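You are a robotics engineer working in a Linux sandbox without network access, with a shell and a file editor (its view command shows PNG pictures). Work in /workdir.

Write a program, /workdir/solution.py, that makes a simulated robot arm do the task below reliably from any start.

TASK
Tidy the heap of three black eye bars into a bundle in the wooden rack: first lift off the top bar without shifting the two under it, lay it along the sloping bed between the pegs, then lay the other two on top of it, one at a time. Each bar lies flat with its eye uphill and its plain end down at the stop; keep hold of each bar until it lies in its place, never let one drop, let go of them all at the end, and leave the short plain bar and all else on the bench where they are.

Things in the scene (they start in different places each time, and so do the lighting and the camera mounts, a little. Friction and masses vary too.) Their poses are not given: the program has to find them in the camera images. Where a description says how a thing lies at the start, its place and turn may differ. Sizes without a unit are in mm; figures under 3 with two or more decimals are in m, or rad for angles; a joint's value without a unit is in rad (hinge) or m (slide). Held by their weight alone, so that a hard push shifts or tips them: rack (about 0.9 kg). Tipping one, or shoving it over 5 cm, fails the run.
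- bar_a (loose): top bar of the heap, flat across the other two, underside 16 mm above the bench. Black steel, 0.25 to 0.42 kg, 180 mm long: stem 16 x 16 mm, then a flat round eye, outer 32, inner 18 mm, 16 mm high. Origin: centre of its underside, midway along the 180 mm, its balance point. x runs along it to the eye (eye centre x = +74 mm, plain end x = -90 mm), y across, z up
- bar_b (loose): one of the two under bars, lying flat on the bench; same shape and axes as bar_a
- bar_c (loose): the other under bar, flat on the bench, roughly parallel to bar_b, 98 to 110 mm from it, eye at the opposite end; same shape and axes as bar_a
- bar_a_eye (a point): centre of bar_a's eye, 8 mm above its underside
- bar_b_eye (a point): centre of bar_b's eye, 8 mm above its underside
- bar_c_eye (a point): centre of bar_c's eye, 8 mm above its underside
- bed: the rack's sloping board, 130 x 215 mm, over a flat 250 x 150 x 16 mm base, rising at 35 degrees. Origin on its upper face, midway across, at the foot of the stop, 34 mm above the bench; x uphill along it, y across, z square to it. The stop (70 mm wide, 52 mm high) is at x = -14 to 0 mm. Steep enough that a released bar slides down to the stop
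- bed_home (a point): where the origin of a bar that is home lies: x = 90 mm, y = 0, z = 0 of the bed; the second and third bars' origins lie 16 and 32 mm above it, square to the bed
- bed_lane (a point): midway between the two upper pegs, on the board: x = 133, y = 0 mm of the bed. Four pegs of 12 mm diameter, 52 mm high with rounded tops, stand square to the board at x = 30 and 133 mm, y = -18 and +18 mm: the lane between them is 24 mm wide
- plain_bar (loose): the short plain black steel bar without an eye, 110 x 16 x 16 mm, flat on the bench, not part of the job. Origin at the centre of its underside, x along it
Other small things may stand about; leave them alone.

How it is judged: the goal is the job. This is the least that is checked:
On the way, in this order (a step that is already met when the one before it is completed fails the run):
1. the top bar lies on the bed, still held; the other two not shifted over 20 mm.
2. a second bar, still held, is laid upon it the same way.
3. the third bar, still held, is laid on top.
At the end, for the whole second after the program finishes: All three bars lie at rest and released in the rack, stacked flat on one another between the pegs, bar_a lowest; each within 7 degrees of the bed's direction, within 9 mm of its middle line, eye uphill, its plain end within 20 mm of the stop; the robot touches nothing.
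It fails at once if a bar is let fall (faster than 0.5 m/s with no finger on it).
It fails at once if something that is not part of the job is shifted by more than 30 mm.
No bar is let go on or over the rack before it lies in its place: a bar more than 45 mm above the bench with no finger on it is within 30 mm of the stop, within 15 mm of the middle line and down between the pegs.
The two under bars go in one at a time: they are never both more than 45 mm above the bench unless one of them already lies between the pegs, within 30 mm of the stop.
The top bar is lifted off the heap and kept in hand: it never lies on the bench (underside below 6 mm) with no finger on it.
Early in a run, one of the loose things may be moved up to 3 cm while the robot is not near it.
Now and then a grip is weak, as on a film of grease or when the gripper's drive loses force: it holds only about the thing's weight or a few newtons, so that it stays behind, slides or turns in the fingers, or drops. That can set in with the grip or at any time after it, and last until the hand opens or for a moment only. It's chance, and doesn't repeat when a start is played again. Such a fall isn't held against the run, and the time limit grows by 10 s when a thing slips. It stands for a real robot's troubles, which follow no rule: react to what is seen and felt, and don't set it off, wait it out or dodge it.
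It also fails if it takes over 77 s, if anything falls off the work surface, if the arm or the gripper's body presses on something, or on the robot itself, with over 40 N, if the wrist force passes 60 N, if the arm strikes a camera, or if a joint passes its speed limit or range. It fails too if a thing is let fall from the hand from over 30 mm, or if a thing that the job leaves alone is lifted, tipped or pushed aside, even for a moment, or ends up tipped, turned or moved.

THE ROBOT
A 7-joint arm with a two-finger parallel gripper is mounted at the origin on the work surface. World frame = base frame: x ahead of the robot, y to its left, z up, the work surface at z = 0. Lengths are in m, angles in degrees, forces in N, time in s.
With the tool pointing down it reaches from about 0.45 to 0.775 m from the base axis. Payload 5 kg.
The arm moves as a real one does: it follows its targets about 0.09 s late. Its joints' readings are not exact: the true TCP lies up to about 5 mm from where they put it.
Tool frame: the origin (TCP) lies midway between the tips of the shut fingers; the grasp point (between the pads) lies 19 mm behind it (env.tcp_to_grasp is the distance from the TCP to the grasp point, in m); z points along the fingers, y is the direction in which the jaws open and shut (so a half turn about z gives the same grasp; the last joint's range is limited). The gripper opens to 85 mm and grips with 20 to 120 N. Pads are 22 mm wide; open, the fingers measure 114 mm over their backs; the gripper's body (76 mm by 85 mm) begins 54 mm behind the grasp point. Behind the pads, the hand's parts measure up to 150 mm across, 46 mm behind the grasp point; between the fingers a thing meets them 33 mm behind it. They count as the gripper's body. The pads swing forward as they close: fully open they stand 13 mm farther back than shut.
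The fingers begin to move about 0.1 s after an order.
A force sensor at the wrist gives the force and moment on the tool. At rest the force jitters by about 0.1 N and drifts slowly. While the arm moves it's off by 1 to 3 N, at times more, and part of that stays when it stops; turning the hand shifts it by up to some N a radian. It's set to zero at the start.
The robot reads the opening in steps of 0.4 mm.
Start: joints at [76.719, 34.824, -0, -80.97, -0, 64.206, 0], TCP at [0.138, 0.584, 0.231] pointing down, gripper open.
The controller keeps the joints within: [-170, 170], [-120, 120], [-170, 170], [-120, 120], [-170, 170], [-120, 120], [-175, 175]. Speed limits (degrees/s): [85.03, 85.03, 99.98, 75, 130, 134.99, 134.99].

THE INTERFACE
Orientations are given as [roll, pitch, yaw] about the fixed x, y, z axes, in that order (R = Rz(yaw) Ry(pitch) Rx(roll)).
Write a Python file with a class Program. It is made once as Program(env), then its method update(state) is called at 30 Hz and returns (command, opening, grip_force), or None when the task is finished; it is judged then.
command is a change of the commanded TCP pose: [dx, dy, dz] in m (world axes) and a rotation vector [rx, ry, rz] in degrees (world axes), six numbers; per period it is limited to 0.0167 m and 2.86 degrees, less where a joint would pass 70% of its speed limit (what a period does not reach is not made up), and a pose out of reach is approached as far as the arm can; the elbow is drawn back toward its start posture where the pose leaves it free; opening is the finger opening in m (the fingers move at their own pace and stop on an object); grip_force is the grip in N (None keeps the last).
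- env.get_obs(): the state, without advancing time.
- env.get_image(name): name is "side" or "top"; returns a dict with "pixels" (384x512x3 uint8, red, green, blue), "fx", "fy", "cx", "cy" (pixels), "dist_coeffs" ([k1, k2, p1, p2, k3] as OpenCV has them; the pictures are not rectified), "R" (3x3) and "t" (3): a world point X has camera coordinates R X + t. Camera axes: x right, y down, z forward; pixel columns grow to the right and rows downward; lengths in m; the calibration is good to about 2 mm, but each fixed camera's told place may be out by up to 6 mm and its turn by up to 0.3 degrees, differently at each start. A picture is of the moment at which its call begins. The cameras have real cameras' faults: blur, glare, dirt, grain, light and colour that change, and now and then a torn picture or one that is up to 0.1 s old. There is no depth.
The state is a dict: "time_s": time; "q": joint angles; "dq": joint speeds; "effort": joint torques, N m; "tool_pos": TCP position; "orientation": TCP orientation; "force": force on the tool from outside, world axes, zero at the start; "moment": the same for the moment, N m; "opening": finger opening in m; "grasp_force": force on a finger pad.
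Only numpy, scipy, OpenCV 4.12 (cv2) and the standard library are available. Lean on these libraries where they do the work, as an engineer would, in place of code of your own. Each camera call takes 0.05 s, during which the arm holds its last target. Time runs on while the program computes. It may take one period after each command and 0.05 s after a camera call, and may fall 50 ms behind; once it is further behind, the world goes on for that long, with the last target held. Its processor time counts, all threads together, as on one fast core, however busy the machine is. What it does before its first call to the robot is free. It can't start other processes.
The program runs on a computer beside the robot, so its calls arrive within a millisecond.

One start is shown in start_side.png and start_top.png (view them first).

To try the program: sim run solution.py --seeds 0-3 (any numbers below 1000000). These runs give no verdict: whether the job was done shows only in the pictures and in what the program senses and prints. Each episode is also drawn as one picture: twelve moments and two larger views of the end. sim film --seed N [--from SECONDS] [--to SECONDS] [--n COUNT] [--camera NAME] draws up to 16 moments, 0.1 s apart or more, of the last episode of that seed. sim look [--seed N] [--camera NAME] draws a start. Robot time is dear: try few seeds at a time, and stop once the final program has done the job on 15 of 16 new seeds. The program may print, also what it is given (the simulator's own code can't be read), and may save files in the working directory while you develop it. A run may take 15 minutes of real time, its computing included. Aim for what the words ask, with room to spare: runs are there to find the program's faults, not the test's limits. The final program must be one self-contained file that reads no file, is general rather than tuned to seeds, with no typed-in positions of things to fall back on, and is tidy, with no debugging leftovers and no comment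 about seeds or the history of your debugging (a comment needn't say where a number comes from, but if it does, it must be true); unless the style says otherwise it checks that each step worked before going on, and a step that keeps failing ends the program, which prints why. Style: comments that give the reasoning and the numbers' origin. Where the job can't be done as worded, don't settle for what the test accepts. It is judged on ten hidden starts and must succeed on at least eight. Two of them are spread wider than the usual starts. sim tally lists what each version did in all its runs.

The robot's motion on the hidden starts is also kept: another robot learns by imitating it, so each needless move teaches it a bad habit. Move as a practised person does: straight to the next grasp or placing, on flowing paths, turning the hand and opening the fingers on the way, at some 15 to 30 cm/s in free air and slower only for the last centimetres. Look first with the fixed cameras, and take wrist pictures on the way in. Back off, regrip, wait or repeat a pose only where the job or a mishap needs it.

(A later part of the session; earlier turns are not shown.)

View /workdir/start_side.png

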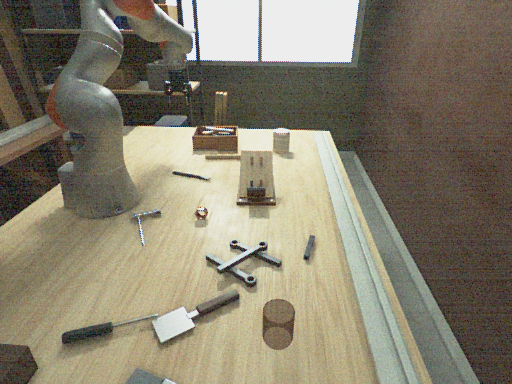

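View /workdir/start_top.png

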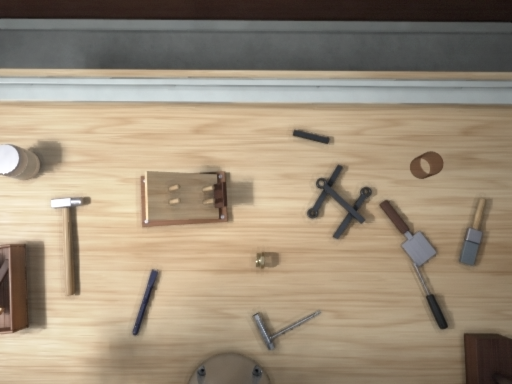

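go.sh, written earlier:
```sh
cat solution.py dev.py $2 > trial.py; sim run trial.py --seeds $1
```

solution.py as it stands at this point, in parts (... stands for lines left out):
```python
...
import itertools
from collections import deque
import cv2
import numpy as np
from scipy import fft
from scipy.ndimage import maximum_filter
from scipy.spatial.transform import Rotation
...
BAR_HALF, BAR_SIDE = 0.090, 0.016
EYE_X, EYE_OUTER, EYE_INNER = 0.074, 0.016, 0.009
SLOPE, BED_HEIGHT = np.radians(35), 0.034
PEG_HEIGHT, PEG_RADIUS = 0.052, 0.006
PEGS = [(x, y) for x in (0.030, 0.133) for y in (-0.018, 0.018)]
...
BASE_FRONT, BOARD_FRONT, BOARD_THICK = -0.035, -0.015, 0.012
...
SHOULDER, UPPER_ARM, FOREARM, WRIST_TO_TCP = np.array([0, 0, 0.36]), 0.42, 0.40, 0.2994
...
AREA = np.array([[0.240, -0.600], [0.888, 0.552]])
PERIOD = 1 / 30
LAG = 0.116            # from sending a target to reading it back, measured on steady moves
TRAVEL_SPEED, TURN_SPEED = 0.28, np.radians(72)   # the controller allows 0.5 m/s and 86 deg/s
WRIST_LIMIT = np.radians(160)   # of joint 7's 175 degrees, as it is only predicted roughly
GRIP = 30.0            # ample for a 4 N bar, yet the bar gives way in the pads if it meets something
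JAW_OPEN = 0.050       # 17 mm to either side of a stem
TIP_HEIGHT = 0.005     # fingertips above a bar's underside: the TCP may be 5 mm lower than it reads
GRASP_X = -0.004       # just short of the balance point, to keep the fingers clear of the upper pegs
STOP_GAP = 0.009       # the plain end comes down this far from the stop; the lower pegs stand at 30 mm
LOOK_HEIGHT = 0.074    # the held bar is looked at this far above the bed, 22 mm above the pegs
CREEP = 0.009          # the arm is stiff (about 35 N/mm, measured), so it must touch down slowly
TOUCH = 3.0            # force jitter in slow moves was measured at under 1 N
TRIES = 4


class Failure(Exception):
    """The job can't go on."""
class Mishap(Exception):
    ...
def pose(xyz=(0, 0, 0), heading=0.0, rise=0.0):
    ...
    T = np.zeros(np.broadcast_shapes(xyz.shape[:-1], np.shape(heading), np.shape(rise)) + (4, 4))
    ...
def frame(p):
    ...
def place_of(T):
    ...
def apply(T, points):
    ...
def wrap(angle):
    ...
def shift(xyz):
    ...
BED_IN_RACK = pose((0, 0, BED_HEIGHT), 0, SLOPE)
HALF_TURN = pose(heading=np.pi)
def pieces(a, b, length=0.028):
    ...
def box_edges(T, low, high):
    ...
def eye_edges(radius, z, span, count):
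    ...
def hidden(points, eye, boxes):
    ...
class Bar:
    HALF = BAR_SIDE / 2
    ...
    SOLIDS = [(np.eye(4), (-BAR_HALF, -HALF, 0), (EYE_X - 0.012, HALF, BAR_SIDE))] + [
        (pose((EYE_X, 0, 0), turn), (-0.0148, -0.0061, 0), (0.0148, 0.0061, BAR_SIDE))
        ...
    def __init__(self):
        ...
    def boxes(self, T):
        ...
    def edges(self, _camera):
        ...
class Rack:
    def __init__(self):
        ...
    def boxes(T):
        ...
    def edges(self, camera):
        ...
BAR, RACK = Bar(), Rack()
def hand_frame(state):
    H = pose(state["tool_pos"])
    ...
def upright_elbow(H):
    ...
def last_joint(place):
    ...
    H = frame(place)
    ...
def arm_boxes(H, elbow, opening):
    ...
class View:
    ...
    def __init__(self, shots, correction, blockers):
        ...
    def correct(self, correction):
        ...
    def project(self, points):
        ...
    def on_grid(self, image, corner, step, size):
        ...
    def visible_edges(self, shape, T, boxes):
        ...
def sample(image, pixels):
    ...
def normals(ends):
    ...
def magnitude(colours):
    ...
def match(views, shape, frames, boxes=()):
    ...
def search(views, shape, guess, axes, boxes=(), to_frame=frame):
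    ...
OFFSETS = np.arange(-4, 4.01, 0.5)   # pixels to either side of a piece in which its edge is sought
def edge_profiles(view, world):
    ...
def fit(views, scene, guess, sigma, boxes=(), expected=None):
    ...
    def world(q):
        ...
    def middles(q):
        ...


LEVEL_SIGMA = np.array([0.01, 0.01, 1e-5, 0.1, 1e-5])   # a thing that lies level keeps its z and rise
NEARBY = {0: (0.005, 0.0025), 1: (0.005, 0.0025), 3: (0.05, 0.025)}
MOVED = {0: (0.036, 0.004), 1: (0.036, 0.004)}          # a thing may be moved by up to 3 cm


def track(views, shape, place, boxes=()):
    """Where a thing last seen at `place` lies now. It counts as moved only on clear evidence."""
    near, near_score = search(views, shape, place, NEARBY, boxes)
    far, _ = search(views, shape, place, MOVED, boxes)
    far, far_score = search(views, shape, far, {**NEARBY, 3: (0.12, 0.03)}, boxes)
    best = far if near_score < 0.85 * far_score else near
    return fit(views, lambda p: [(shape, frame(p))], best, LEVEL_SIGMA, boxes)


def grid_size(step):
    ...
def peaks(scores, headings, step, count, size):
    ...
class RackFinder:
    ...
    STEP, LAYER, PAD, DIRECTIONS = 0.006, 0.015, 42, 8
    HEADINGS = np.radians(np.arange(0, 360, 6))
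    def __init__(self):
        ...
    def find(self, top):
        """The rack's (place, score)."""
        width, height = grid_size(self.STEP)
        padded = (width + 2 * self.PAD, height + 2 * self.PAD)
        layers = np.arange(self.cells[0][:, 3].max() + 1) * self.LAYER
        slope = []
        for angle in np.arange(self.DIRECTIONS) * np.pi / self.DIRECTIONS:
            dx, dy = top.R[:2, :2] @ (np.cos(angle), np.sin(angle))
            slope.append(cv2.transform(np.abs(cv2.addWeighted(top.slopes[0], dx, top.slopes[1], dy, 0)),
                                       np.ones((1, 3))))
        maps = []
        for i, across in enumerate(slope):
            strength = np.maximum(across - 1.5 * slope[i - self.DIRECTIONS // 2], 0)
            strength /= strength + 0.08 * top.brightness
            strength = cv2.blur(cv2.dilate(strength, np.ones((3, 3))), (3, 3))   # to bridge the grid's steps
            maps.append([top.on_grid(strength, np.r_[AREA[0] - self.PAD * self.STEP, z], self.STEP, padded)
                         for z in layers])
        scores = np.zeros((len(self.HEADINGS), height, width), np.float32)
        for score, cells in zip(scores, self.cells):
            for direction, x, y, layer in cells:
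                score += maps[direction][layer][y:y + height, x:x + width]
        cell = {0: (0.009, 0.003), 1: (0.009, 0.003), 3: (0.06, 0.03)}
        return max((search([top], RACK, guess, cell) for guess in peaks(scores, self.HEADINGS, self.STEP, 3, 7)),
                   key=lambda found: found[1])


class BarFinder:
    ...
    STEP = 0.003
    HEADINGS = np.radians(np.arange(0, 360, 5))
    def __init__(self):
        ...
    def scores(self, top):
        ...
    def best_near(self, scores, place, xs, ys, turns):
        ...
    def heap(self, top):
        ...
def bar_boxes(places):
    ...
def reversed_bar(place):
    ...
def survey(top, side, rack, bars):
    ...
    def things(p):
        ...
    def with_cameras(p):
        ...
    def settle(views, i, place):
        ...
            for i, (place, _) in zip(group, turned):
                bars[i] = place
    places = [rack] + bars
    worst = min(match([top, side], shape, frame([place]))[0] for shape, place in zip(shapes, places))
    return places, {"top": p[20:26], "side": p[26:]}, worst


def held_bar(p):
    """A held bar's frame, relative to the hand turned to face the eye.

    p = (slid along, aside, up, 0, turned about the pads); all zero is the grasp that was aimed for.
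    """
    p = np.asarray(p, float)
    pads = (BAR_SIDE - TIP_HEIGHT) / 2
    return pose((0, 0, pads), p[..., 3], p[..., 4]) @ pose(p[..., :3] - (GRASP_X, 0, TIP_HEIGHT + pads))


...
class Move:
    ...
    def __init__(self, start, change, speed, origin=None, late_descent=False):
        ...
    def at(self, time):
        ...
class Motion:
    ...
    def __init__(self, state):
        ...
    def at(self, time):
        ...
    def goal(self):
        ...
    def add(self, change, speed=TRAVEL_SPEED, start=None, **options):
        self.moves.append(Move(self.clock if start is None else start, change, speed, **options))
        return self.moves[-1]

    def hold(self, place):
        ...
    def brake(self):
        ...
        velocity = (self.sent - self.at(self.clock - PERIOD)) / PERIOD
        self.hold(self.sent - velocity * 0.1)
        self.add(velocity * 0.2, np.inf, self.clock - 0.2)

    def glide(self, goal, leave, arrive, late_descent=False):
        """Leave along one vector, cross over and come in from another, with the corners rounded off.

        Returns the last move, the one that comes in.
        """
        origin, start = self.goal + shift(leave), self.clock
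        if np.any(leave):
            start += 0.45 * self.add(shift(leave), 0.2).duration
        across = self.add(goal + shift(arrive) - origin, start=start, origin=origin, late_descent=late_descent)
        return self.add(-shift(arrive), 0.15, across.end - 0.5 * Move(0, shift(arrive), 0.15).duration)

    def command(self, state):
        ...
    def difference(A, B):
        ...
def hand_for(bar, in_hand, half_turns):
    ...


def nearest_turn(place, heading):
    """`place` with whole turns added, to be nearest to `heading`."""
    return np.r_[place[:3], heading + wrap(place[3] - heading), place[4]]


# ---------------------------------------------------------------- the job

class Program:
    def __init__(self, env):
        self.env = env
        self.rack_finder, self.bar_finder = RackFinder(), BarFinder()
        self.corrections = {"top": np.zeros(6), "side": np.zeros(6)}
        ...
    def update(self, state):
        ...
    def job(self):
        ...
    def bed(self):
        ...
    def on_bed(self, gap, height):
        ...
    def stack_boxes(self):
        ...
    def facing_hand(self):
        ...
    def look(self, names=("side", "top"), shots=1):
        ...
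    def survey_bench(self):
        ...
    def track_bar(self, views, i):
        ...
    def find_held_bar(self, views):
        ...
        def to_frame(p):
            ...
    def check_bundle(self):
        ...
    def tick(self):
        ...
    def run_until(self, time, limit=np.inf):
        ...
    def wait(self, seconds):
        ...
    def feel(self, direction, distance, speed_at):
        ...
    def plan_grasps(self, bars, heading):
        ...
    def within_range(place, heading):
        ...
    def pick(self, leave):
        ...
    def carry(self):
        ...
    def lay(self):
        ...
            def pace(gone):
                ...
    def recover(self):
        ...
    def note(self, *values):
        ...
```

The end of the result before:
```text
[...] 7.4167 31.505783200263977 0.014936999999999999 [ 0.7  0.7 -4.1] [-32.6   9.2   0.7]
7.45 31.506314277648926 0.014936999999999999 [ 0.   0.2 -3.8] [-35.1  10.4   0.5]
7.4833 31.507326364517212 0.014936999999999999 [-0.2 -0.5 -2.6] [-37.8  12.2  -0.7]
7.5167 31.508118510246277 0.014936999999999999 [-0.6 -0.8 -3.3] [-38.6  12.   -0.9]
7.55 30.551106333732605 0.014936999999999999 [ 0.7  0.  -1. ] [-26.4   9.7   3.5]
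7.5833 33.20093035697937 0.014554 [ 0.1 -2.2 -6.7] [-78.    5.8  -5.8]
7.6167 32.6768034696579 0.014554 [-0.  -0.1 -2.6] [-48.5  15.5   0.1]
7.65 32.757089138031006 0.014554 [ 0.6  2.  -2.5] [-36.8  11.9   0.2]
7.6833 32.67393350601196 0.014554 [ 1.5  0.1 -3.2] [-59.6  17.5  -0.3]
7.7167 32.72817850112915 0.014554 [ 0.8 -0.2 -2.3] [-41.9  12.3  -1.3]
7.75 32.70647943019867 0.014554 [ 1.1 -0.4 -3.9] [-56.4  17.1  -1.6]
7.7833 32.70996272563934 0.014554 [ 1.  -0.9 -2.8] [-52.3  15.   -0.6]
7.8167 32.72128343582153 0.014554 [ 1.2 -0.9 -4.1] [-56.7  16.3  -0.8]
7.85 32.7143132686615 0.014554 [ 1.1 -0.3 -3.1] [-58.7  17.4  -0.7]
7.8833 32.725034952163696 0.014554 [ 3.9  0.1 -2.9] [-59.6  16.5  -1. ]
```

```bash
cd /workdir; python3 - <<'E'
s=open('solution.py').read()
def rep(a,b):
    global s
    assert s.count(a)==1,(a,s.count(a)); s=s.replace(a,b)
rep('''STOP_GAP = 0.009       # the plain end comes down this far from the stop; the lower pegs stand at 30 mm
LOOK_HEIGHT = 0.074    # the held bar is looked at this far above the bed, 22 mm above the pegs
''','''STOP_GAP = 0.012       # the plain end comes down midway between the stop and the lower pegs' near side
FINGER_LIMIT = 0.112   # how far uphill the fingers may be: the upper pegs begin at 127 mm, a pad is 22 wide
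# The held bar is looked at 22 mm above the pegs and a little short of its place. From there the top
# camera sees its eye well apart from the eyes of the bars already laid.
LOOK_GAP, LOOK_HEIGHT = -0.010, 0.074
''')
rep('''TRIES = 4
''','''SEEN = 0.28            # least edge score of a thing that is there; true fits were seen to score 0.38 to 0.7
TRIES = 4
''')
rep('''def track(views, shape, place, boxes=()):
    """Where a thing last seen at `place` lies now. It counts as moved only on clear evidence."""
''','''def track(views, shape, place, boxes=(), ignore=0.0):
    """Where a thing last seen at `place` lies now. A jump needs clear evidence.

    For a poorer view than the last one, `ignore` is the shift that is put down to the view.
    """
''')
rep('''    return fit(views, lambda p: [(shape, frame(p))], best, LEVEL_SIGMA, boxes)
''','''    best = fit(views, lambda p: [(shape, frame(p))], best, LEVEL_SIGMA, boxes)
    return best if np.linalg.norm((best - place) * (1, 1, 0, BAR_HALF, 0)) > ignore else place
''')
rep('''def held_bar(p):''','''def inside(points, boxes, margin):
    """Which points lie within `margin` of one of the boxes."""
    result = np.zeros(points.shape[:-1], bool)
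    for T, low, high in boxes:
        local = (points - T[:3, 3]) @ T[:3, :3]
        result |= ((local > np.subtract(low, margin)) & (local < np.add(high, margin))).all(-1)
    return result


def resting_bar(views, outline, highest, boxes):
    """The (place, score) of a fallen bar whose outline in the top view (the last) suggests `outline`.

    It may lean on something, so its height and rise are sought along the top camera's line of sight.
    """
    camera, spot = views[-1].centre, outline[:3] + (0, 0, 0.012)
    heights, rises, slides = (a.ravel() for a in np.meshgrid(
        np.arange(0, highest, 0.006), np.radians(np.arange(-40, 41, 4)), np.arange(-0.012, 0.013, 0.004)))
    above_bench = heights > BAR_HALF * np.abs(np.sin(rises)) - 0.004
    centres = spot + np.outer((heights - 0.004) / (camera[2] - spot[2]), camera - spot)
    centres += np.outer(slides, (np.cos(outline[3]), np.sin(outline[3]), 0))
    centres += pose(heading=outline[3], rise=rises)[:, :3, 2] * -BAR_SIDE / 2
    trials = np.column_stack([centres[:, :2], heights, np.full_like(rises, outline[3]), rises])[above_bench]
    cell = {0: (0.006, 0.003), 1: (0.006, 0.003), 3: (0.07, 0.035)}
    found = []
    for way in (lambda p: p, reversed_bar):
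        level, score = search(views, BAR, way(outline), {**cell, 0: (0.012, 0.003), 1: (0.012, 0.003)}, boxes)
        found.append((level, 1.1 * score, LEVEL_SIGMA))   # flat on the bench is by far the likeliest
        leaning = way(trials)[match(views, BAR, frame(way(trials))).argmax()]
        found.append((*search(views, BAR, leaning, {**cell, 2: (0.003, 0.003)}, boxes), (0.01, 0.01, 0.005, 0.1, 0.05)))
    place, score, sigma = max(found, key=lambda f: f[1])
    return fit(views, lambda p: [(BAR, frame(p))], place, sigma, boxes), score


def held_bar(p):''')
rep('''        self.moves.append(Move(self.clock if start is None else start, change, speed, **options))
''','''        self.moves.append(Move(self.clock if start is None else start, change, speed, **options))
''')
rep('''        Returns the last move, the one that comes in.''','''        Returns the last move.''')
rep('''        return self.add(-shift(arrive)''','''        if not np.any(arrive):
            return across
        return self.add(-shift(arrive)''')
s=s[:s.index('# ---------------------------------------------------------------- the job')]
s+='''def wrist_turn(place):
    """`place` with the whole turns that bring joint 7 nearest to its middle."""
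    return place + (0, 0, 0, 2 * np.pi * np.round(last_joint(place) / (2 * np.pi)), 0)


# ---------------------------------------------------------------- the job

class Program:
    def __init__(self, env):
        self.env = env
        self.rack_finder, self.bar_finder = RackFinder(), BarFinder()
        self.corrections = {"top": np.zeros(6), "side": np.zeros(6)}
        self.first_top, self.first_bars = None, []
        self.rack = None           # the rack's place
        self.bars = []             # places of the bars still to be laid; the first is next, or in hand
        self.level = 0             # how many bars have been laid
        self.offset = np.zeros(3)  # the hand as the cameras see it, less the hand as the joints have it
        self.offset_known = False
        self.half_turns = 0        # even: the held bar's eye is on the hand's +x side; odd: on its -x side
        self.held = np.zeros(5)    # how the bar sits in the hand, see held_bar()
        self.holding = False
        self.opening = JAW_OPEN
        self.state = self.motion = None
        self.forces = deque(maxlen=4)
        self.script = self.job()

    def update(self, state):
        self.state = state
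        self.forces.append(np.asarray(state["force"]))
        if self.motion is None:
            self.motion = Motion(state)
        try:
            next(self.script)
        except StopIteration:
            return None
        except Failure as failure:
            print(f"Stopped with {self.level} of 3 bars laid: {failure}")
            return None
        return self.motion.command(self.env.get_obs()), self.opening, GRIP

    def job(self):
        self.survey_bench()
        while self.bars:
            for attempt in range(TRIES):
                try:
                    if attempt:
                        yield from self.recover()
                    yield from self.pick()
                    if self.lies_in_lane(self.bars[0]):   # it fell into the lane: it only needs seating
                        yield from self.seat_again()
                    else:
                        yield from self.carry()
                        yield from self.lay()
                    yield from self.release()
                    break
                except Mishap as mishap:
                    print(f"Bar {self.level + 1}: {mishap}")
                    self.motion.brake()
            else:
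                raise Failure(f"the next bar was not laid in {TRIES} tries")
        yield from self.run_until(self.motion.add(shift(self.way_out()), 0.2).end)
        self.check_bundle()

    # ---- what is known

    @property
    def bed(self):
        return frame(self.rack) @ BED_IN_RACK

    def on_bed(self, gap, height):
        """Frame of a bar in line with the lane, `gap` from the stop and `height` above the board."""
        return self.bed @ pose((BAR_HALF + gap, 0, height))

    def lies_in_lane(self, place):
        """Whether a bar lies in the lane, eye uphill, about where the next one belongs."""
        error = place_of(np.linalg.inv(self.on_bed(0, self.level * BAR_SIDE)) @ frame(place))
        return bool(np.all(np.abs(error) < (0.02, 0.008, 0.012, 0.12, 0.08)))

    def stack_boxes(self):
        return [box for level in range(self.level) for box in BAR.boxes(self.on_bed(0, level * BAR_SIDE))]

    def obstacles(self):
        """Boxes round all that is known, but for the next bar."""
        pegs = [(self.bed, (x - PEG_RADIUS, y - PEG_RADIUS, 0), (x + PEG_RADIUS, y + PEG_RADIUS, PEG_HEIGHT))
                for x, y in PEGS]
        return RACK.boxes(frame(self.rack)) + pegs + self.stack_boxes() + bar_boxes(self.bars[1:])

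    def before_rack(self, point):
        """Whether a bar centred on `point` is in front of the stop, where the way to the lane is free."""
        return apply(np.linalg.inv(frame(self.rack)), point)[0] < -BAR_HALF

    def way_out(self):
        """The straight move along the fingers that takes them clear of the pegs or of the bench."""
        H = frame(self.motion.goal)
        x, y, height = apply(np.linalg.inv(self.bed), H[:3, 3])
        if -0.05 < x < 0.25 and abs(y) < 0.12 and height < 0.085:
            return min(0.105 - height, 0.12) * H[:3, 2]
        return max(0.095 - H[2, 3], 0) * H[:3, 2]

    # ---- looking

    def look(self, names=("side", "top"), shots=1):
        self.state = self.env.get_obs()
        pictures = [[self.env.get_image(name) for name in names] for _ in range(shots)]
        q1, q2 = np.radians(self.state["q"][:2])
        elbow = apply(pose(SHOULDER, q1, np.pi / 2 - q2), (UPPER_ARM, 0, 0))
        arm = arm_boxes(hand_frame(self.state), elbow, self.state["opening"])
        return [View(series, self.corrections[name], arm) for name, series in zip(names, zip(*pictures))]

    def survey_bench(self):
        for _ in range(TRIES):
            side, top = self.look(shots=3)
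            places, corrections, worst = survey(top, side, self.rack_finder.find(top), self.bar_finder.heap(top))
            if worst > SEEN:
                self.rack, *self.bars = places
                self.corrections, self.first_top, self.first_bars = corrections, top, places[1:]
                return
        raise Failure("the rack and the heap can't be made out in the pictures")

    def track_bar(self, views, i, ignore=0.0):
        self.bars[i] = track(views, BAR, self.bars[i], bar_boxes(self.bars[:i] + self.bars[i + 1:]), ignore)

    def see_held_bar(self, views):
        """Update `held`, which includes the cameras' disagreement with the joints. Returns the score."""
        H = hand_frame(self.state) @ pose(heading=self.half_turns * np.pi)
        boxes, aside = RACK.boxes(frame(self.rack)), self.offset @ H[:3, 1]
        expected = np.r_[self.held[0], aside, self.held[2:]]

        def to_frame(p):
            return H @ held_bar(p)

        # The first bar shows how far aside the hand really is. Later bars hang in front of others just
        # like them, so for those only a small change is believed.
        reach, sigma = (0.002, 0.0006) if self.offset_known else (0.014, 0.01)
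        p, score = search(views, BAR, expected, {0: (0.012, 0.003), 1: (reach, 0.002), 2: (0.006, 0.003)},
                          boxes, to_frame)
        # It may also have slid as far as its eye, or turned until it hangs.
        slipped, _ = search(views, BAR, p * (0, 1, 0, 0, 0), {0: (0.056, 0.004), 4: (1.0, 0.05)}, boxes, to_frame)
        slipped, slipped_score = search(views, BAR, slipped, {0: (0.004, 0.002), 1: (reach, 0.002), 2: (0.006, 0.003),
                                                              4: (0.025, 0.025)}, boxes, to_frame)
        turn_sigma = 0.01
        if score < 0.8 * slipped_score:
            p, score, turn_sigma = slipped, slipped_score, 0.05
            expected = np.r_[p[0], aside, p[2:]]
        self.held = fit(views, lambda q: [(BAR, to_frame(q))], p, (0.01, sigma, 0.003, 1e-5, turn_sigma), boxes, expected)
        if score > SEEN and np.abs(self.held[[0, 4]] / (0.02, 0.1)).max() < 1:
            self.offset = self.offset + (self.held[1] - aside) * H[:3, 1]
            self.offset_known = True
        return score

    def find_fallen_bar(self, views, near):
        """The place of the bar that fell at about `near`, or None."""
        top, finder = views[-1], self.bar_finder
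        scores, before = finder.scores(top), finder.scores(self.first_top)
        others = bar_boxes(self.bars[1:]) + self.stack_boxes()
        found = []
        for outline in peaks(scores, finder.HEADINGS, finder.STEP, 60, 9):
            if len(found) == 6:
                break
            if np.linalg.norm(outline[:2] - near[:2]) > 0.35 or hidden(outline[None, :3], top.centre, top.blockers)[0]:
                continue
            # Tools and the plain bar look much like a bar, but they were already there at the start.
            jitter = np.arange(-0.006, 0.007, finder.STEP)
            now, then = (finder.best_near(s, outline, jitter, jitter, [-5, 0, 5])[1] for s in (scores, before))
            if then > 0.6 * now and all(np.linalg.norm(outline[:2] - bar[:2]) > 0.04 for bar in self.first_bars):
                continue
            highest = 0.04 if self.before_rack(outline[:3] + 0.04 * frame(self.rack)[:3, 0]) else 0.15
            place, score = resting_bar(views, outline, highest, RACK.boxes(frame(self.rack)) + others)
            core = apply(frame(place), np.linspace((-0.07, 0, 0.008), (0.07, 0, 0.008), 9))
            if inside(core, others + RACK.boxes(frame(self.rack)), 0.002).mean() < 0.3:   # not a known thing
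                found.append((score, place))
        self.note("found", [(round(float(s), 2), np.round(p, 3).tolist()) for s, p in found])
        score, place = max(found, key=lambda f: f[0], default=(0, None))
        return place if score > 0.38 else None

    def check_bundle(self):
        error, score = search(self.look(), BAR, np.zeros(2), {0: (0.03, 0.003), 1: (0.016, 0.002)},
                              RACK.boxes(frame(self.rack)),
                              lambda d: self.on_bed(0, 2 * BAR_SIDE) @ pose(d @ np.eye(2, 3)))
        self.note("bundle", error, round(score, 2))
        if score < SEEN or np.any(np.abs(error) > (0.020, 0.009)):
            raise Failure("the last bar is not seen lying in its place")
        print("All three bars lie in the rack.")

    # ---- waiting and feeling

    def tick(self):
        """One period. An empty gripper shuts fully, so a lost bar shows at once in the opening."""
        yield
        if self.holding and self.state["opening"] < BAR_SIDE / 2:
            self.holding = False
            raise Mishap("it slipped from the fingers")

    def run_until(self, time, limit=np.inf):
        """Follow the plan, but spring back if the hand meets something with more than `limit`."""
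        while self.motion.clock < time:
            yield from self.tick()
            if np.linalg.norm(self.state["force"]) > limit:
                here = nearest_turn(place_of(hand_frame(self.state)), self.motion.sent[3])
                self.motion.hold(here + shift(0.005 * self.state["force"] / np.linalg.norm(self.state["force"])))
                yield
                yield
                raise Mishap("the hand met something")

    def wait(self, seconds):
        yield from self.run_until(self.motion.clock + seconds)

    def feel(self, direction, distance, pace, firm=TOUCH):
        """Advance by at most `distance`, at pace(way gone), until something pushes back.

        While creeping it takes `firm` to stop, which lets a bar that is held askew turn and lie flat.
        Returns the way gone and the contact force, or None for the force if nothing was met.
        """
        motion, start = self.motion, self.motion.goal
        baseline, sent, speed, top_speed = np.mean(self.forces, axis=0), 0.0, 0.0, np.inf
        while True:
            gone = (self.state["tool_pos"] - start[:3]) @ direction
            force = self.state["force"] - baseline
            push = -force @ direction
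            if push > (TOUCH if speed > 1.5 * CREEP else firm):
                # The target runs ahead of the arm. Pull it back as far behind for a period, to stop short.
                motion.hold(start + shift((2 * gone - sent) * direction))
                yield from self.tick()
                motion.hold(start + shift((gone - 0.0002) * direction))
                if push > firm or speed <= 1.5 * CREEP:
                    return gone, force
                sent, speed, top_speed = gone - 0.0002, 0.0, CREEP
            elif gone > distance:
                return gone, None
            speed = min(speed + 0.25 * PERIOD, pace(sent), top_speed)
            sent += speed * PERIOD
            motion.base = motion.base + shift(speed * PERIOD * direction)
            yield from self.tick()

    # ---- picking up

    def plan_grasps(self, bars, heading, held):
        """The least turning that moves `bars` in order: (turning, the first's half turns and hand place).

        Each bar can be held in two ways, and joint 7 must stay in range at both ends of its trip.
        """
        options = []
        for half_turns in range(-3, 4):
            pick = hand_for(frame(bars[0]), held_bar(held), half_turns) - shift(self.offset)
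            lay = wrist_turn(hand_for(self.on_bed(STOP_GAP, 0), held_bar(held), half_turns))
            excess = max(abs(last_joint(pick)), abs(last_joint(lay))) - WRIST_LIMIT
            if excess < 0.2:
                turning = abs(pick[3] - heading) + abs(lay[3] - pick[3]) + (10 + excess) * (excess > 0)
                if len(bars) > 1:
                    turning += self.plan_grasps(bars[1:], lay[3], np.zeros(5))[0]
                options.append((turning, half_turns, pick))
        if not options:
            raise Failure("the wrist can't turn a bar to lie along the bed")
        return min(options, key=lambda option: option[0])

    def choose_grip(self):
        """Where along the next bar to hold it, and how wide to open, so that the fingers have room.

        Bars of the heap leave room for the usual grip; one that has fallen may not.
        """
        obstacles, options = self.obstacles(), []
        for opening, slide in itertools.product((JAW_OPEN, 0.038, 0.030), (0, 0.012, -0.012, 0.024)):
            held = np.array([slide, 0, 0, 0, 0])
            across = opening / 2 + np.array([0, 0.007, 0.014])
            fingers = np.array(list(itertools.product((-0.011, 0, 0.011), np.r_[-across, across], (0.002, 0.02, 0.04))))
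            fingers = apply(frame(self.bars[0]) @ np.linalg.inv(held_bar(held)), fingers)
            options.append((inside(fingers, obstacles, 0.003).sum(), held, opening))
            if options[-1][0] == 0:
                break
        return min(options, key=lambda option: option[0])[1:]

    def pick(self):
        motion, leave = self.motion, self.way_out()
        # Untouched, the two under bars may go in either order.
        free_order = self.level == 1 and all(abs(bar[2]) < 0.002 for bar in self.bars)
        orders = [self.bars, self.bars[::-1]] if free_order else [self.bars]
        self.bars = min(orders, key=lambda bars: self.plan_grasps(bars, motion.goal[3], np.zeros(5))[0])
        self.held, self.opening = self.choose_grip()
        _, self.half_turns, goal = self.plan_grasps(self.bars, motion.goal[3], self.held)

        up, change = frame(goal)[:3, 2], goal - motion.goal
        if np.linalg.norm(np.cross(change[:3], up)) < 0.012 and np.linalg.norm(change[3:]) < 0.1:
            # The bar stayed behind and the hand is still over it: go straight back down.
            yield from self.run_until(motion.add(change, 0.1).end, limit=15)
        else:
            # Coming from high up, stay high for long: the way may lead over the rack.
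            arrive = (0.09 if self.before_rack(goal[:3]) else max(0.21 - goal[2], 0.09)) * up
            coming_in = motion.glide(goal, leave, arrive, late_descent=not np.any(leave))
            if self.level == 0 and self.bars[0] is self.first_bars[0]:
                # Things may be moved early on. The side camera still sees the heap when the arm is over it.
                yield from self.run_until(coming_in.start, limit=20)
                before = self.bars[0]
                self.track_bar(self.look(["side"]), 0, ignore=0.007)
                motion.add(self.bars[0] - before, 0.15)
            yield from self.run_until(coming_in.end, limit=20)

        self.opening = 0.0
        yield
        if self.before_rack(goal[:3]):
            # The arm is off the rack and the fingers take their time: see where the rack stands now.
            views = self.look()
            yield
            self.rack = track(views, RACK, self.rack, self.stack_boxes())
        deadline = motion.clock + 0.8
        while self.state["grasp_force"] < GRIP / 2 and motion.clock < deadline:
            yield
        yield
        if abs(self.state["opening"] - BAR_SIDE) > 0.005:
            raise Mishap(f"the fingers closed to {1000 * self.state['opening']:.0f} mm, not on the stem")
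        self.holding = True

    # ---- laying down

    def carry(self):
        """Lift the bar clear and bring it over the pegs, turning and tilting it on the way."""
        here = self.motion.goal
        goal = hand_for(self.on_bed(LOOK_GAP, LOOK_HEIGHT), held_bar(self.held), self.half_turns)
        # From in front of the stop the way rises with the bed. From elsewhere it goes over the board's top.
        if self.before_rack(here[:3]):
            leave, arrive = 0.09 * frame(here)[:3, 2], np.zeros(3)
        else:
            leave, arrive = max(0.23 - here[2], 0.09) * frame(here)[:3, 2], np.array([0, 0, 0.09])
        last = self.motion.glide(wrist_turn(goal - shift(self.offset)), leave, arrive)
        yield from self.run_until(last.end, limit=25)

    def lay(self):
        """Line the bar up with the lane, lower it until it lies, and slide it to the stop."""
        motion, floor = self.motion, self.level * BAR_SIDE
        extra_gap = nudge = 0.0
        for _ in range(3):
            views = self.look()
            self.rack = track(views, RACK, self.rack, self.stack_boxes() + BAR.boxes(self.on_bed(0, LOOK_HEIGHT)), 0.005)
            score = self.see_held_bar(views)
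            self.note("held", np.round(self.held * 1000, 1), round(score, 2))
            fingers_x = BAR_HALF + GRASP_X - self.held[0]
            gap = min(STOP_GAP + extra_gap, FINGER_LIMIT - fingers_x)
            if gap < 0.005 or fingers_x < 0.052 or abs(self.held[4]) > 0.3:
                raise Mishap("it has slid or turned too far in the fingers")

            _, aside, up = self.bed[:3, :3].T
            top = LOOK_HEIGHT - 0.004
            goal = hand_for(self.on_bed(gap, top), held_bar(self.held), self.half_turns) + shift(nudge * aside)
            lining_up = motion.add(nearest_turn(goal, motion.goal[3]) - motion.goal, 0.1)
            yield from self.run_until(lining_up.end - 0.15)

            def pace(gone):
                """Moderate past the pegs' tops, and slowing to a creep just above where it should land."""
                height = top - gone
                return np.clip(5 * (height - floor - 0.003), CREEP, 0.04 if height > PEG_HEIGHT - 0.008 else 0.06)

            gone, force = yield from self.feel(-up, top - floor + 0.009, pace, firm=2 * TOUCH)
            error = top - gone - floor
            self.note("touch", round(error * 1000, 1), None if force is None else np.round(force @ self.bed[:3, :3], 1))
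            if force is not None and error < 0.009:
                yield from self.slide_home(gap)
                return
            print(f"Bar {self.level + 1}: it did not come to lie where it should ({1000 * error:+.0f} mm)")
            if force is not None and abs(force @ aside) > 0.3 * (force @ up):
                nudge += 0.003 * np.sign(force @ aside)   # a peg's round top pushes the bar towards the lane
            elif force is not None:
                extra_gap += 0.004                        # a square push comes from the stop's flat top
            yield from self.run_until(motion.add(shift((gone + 0.004) * up), 0.1).end)
        raise Mishap("it won't go down between the pegs")

    def seat_again(self):
        yield from self.wait(0.15)
        _, force = yield from self.feel(-self.bed[:3, 2], 0.009, lambda gone: CREEP)
        if force is None:
            raise Mishap("nothing bears it in the lane")
        yield from self.slide_home(0.004)

    def slide_home(self, gap):
        """Slide the lying bar down to the stop. Should a weak grip hide the contact, the distance ends it."""
        yield from self.wait(0.13)   # for the touchdown force to die away
        gone, force = yield from self.feel(-self.bed[:3, 0], gap + 0.008, lambda way: 0.025 if way < gap - 0.005 else 0.012)
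        self.note("stop", round(gone * 1000, 1), None if force is None else np.round(force @ self.bed[:3, :3], 1))

    def release(self):
        self.holding, self.opening = False, JAW_OPEN
        self.bars.pop(0)
        self.level += 1
        yield
        if self.bars:   # the arm is off the heap while the fingers open: see how the other bars lie now
            views = self.look()
            for i in range(len(self.bars)):
                yield
                self.track_bar(views, i)
        deadline = self.motion.clock + 1.0
        while self.state["opening"] < BAR_SIDE + 0.012:
            if self.motion.clock > deadline:
                raise Failure("the fingers don't open")
            yield

    # ---- after a mishap

    def recover(self):
        """Get the hand empty and open, and find out where the next bar lies."""
        motion = self.motion
        if self.holding:
            yield from self.put_back()
        self.opening = JAW_OPEN
        lost_at = np.array(self.state["tool_pos"])
        yield from self.wait(0.4)   # the fingers open and the bar comes to rest

        if np.linalg.norm(lost_at - self.bars[0][:3]) < 0.06 and self.before_rack(lost_at):
            # It hardly left its place, and the side camera can confirm that from here.
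            side = self.look(["side"])
            place = track(side, BAR, self.bars[0], bar_boxes(self.bars[1:]))
            score = match(side, BAR, frame([place]), bar_boxes(self.bars[1:]))[0]
            self.note("stayed", np.round((place - self.bars[0]) * 1000), round(score, 2))
            if np.linalg.norm((place - self.bars[0])[:2]) < 0.012 and score > 0.38:
                self.bars[0] = place
                return

        leave = self.way_out()
        yield from self.run_until(motion.glide(self.lookout(lost_at, leave), leave, np.zeros(3)).end, limit=25)
        for _ in range(2):
            views = self.look(shots=3)
            self.rack = track(views, RACK, self.rack, self.stack_boxes(), 0.003)
            for i in range(1, len(self.bars)):
                self.track_bar(views, i, 0.003)
            place = self.find_fallen_bar(views, lost_at)
            if place is not None:
                break
        home = place_of(self.on_bed(0, self.level * BAR_SIDE))
        if place is None and self.level and np.linalg.norm(lost_at - home[:3]) < 0.12:
            place = home   # on top of its like it can't be told apart; the fingers will find out
        if place is None:
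            raise Failure("the fallen bar can't be found")
        if self.lies_in_lane(place):
            place = place_of(self.on_bed(0, self.level * BAR_SIDE))
        self.bars[0] = place

    def put_back(self):
        """Lay a badly held bar down where it came from (the top bar: on the heap), to grasp it anew."""
        motion = self.motion
        goal = hand_for(pose((0, 0, 0.015)) @ frame(self.bars[0]), held_bar(self.held * (1, 0, 1, 0, 1)), self.half_turns)
        goal = wrist_turn(goal - shift(self.offset))
        goal[4] = np.clip(goal[4], -0.7, 0.7)   # any steeper, and the hand's body would near the bench
        yield from self.run_until(motion.glide(goal, self.way_out(), np.array([0, 0, 0.09])).end, limit=25)
        yield from self.feel(np.array([0, 0, -1.0]), 0.025, lambda gone: 1.4 * CREEP, firm=2 * TOUCH)
        self.holding = False

    def lookout(self, spot, leave):
        """The nearest hand place, swung about the base, from which the arm hides little round `spot`."""
        x, y = np.meshgrid(*[np.linspace(-0.13, 0.13, 5)] * 2)
        area = np.column_stack([spot[0] + x.ravel(), spot[1] + y.ravel(), np.full(x.size, 0.02)])
        here, options = self.motion.goal + shift(leave), []
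        for swing in np.radians([-15, 15, -25, 25, -35, 35, -50, 50]):
            place = np.r_[apply(pose(heading=swing), here[:3])[:2], max(here[2], 0.22), here[3] + swing, 0]
            H = frame(place)
            arm = arm_boxes(H, upright_elbow(H), JAW_OPEN)
            options.append((hidden(area, self.first_top.centre, arm).mean() + 0.25 * abs(swing), place))
        return min(options, key=lambda option: option[0])[1]

    def note(self, *values):
        print(round(self.state["time_s"], 1), *values)
'''
rep('''        """The rack's (place, score)."""
''','')
rep('''                   key=lambda found: found[1])
''','''                   key=lambda found: found[1])[0]
''')
rep("if worst > SEEN","if worst > SEEN")
open('solution.py','w').write(s)
E
sh go.sh 5-8
```

```text
seed 5: ran (35.73 s, 0.45 s of it while the program computed)
  peaks (forces smoothed over 0.04 s; joint_speed as a share of its limit): {'wrist_N': 10.42, 'joint_speed': 0.65}
  printed:
    8.5 held [-5.2 -3.1 -2.3  0.  -0.2] 0.56
    11.7 touch -3.8 [ 3.5  1.6 13.3]
    12.6 stop 12.2 [ 6.1 -0.1  1.6]
    19.9 held [-8.8 -3.1 -1.3  0.   0.1] 0.37
    22.8 touch -3.2 [ 0.7  2.3 13.5]
    23.9 stop 14.0 [ 7.5 -0.7  0.4]
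    29.7 held [-3.3 -3.2 -2.2  0.   0.5] 0.36
    32.3 touch -4.3 [ 0.9  2.3 14.1]
    33.4 stop 14.0 [ 8.  -0.6  0.6]
    34.3 bundle [ 0.003 -0.002] 0.46
    All three bars lie in the rack.
    tag 428193
seed 6: ran (32.97 s, 0.49 s of it while the program computed)
  peaks (forces smoothed over 0.04 s; joint_speed as a share of its limit): {'wrist_N': 16.89, 'joint_speed': 0.64}
  printed:
    7.8 held [ 1.2 -1.6 -1.2  0.  -1.1] 0.67
    10.5 touch -1.1 [ 4.7  3.1 17.3]
    11.2 stop 8.2 [ 5.9 -0.6  0.7]
    18.3 held [-2.3 -1.2 -1.7  0.  -0.3] 0.44
    21.0 touch -2.2 [ 2.4  4.  18.1]
    22.1 stop 13.3 [ 7.  -0.5 -0.2]
    27.5 held [-0.8 -0.9 -1.4  0.  -0.2] 0.5
    29.8 touch -1.8 [ 3.4  4.1 20.7]
    30.7 stop 10.5 [ 6.9 -0.5 -0.2]
    31.6 bundle [ 0.    -0.002] 0.5
    All three bars lie in the rack.
    tag 220717
seed 7: ran (31.11 s, 0.59 s of it while the program computed)
  peaks (forces smoothed over 0.04 s; joint_speed as a share of its limit): {'wrist_N': 12.74, 'joint_speed': 0.7}
  printed:
    7.6 held [-0.9 -0.2 -1.5  0.  -0.3] 0.61
    10.5 touch -2.9 [ 5.   2.2 18.9]
    11.5 stop 12.1 [ 4.8 -0.5  0.5]
    17.1 held [-2.8 -0.  -0.8  0.  -0.2] 0.48
    19.8 touch -2.3 [ 3.   1.6 16.3]
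    20.5 stop 9.2 [5.4 0.2 0.4]
    25.4 held [ 0.2  0.3 -2.4  0.  -0.2] 0.5
    27.8 touch -3.4 [ 1.9  1.5 15.6]
    28.7 stop 10.6 [ 9.5 -0.6  1. ]
    29.6 bundle [0.    0.002] 0.48
    All three bars lie in the rack.
    tag 290325
seed 8: ran (36.16 s, 0.41 s of it while the program computed)
  peaks (forces smoothed over 0.04 s; joint_speed as a share of its limit): {'wrist_N': 16.58, 'joint_speed': 0.67}
  printed:
    8.8 held [-0.9 -1.7 -2.7  0.  -0.8] 0.64
    12.0 touch -5.0 [ 2.9  1.6 14.6]
    12.6 stop 8.1 [ 4.8 -0.6 -0. ]
    18.8 held [-1.5 -1.5 -1.7 -0.   0.4] 0.42
    21.8 touch -5.6 [ 2.6  3.2 20.1]
    22.8 stop 13.0 [ 5.2 -0.5  0.9]
    29.9 held [-11.7  -1.5  -1.9  -0.    0.3] 0.39
    32.8 touch -5.1 [ 1.2  3.6 21.6]
    33.8 stop 12.7 [ 9.5 -1.4  2.1]
    34.8 bundle [0.027 0.016] 0.41
    Stopped with 3 of 3 bars laid: the last bar is not seen lying in its place
    tag 90180
seed 5 drawn, picture: /workdir/pics/film_22_5.png
seed 6 drawn, picture: /workdir/pics/film_22_6.png
seed 7 drawn, picture: /workdir/pics/film_22_7.png
seed 8 drawn, picture: /workdir/pics/film_22_8.png
4 run
```

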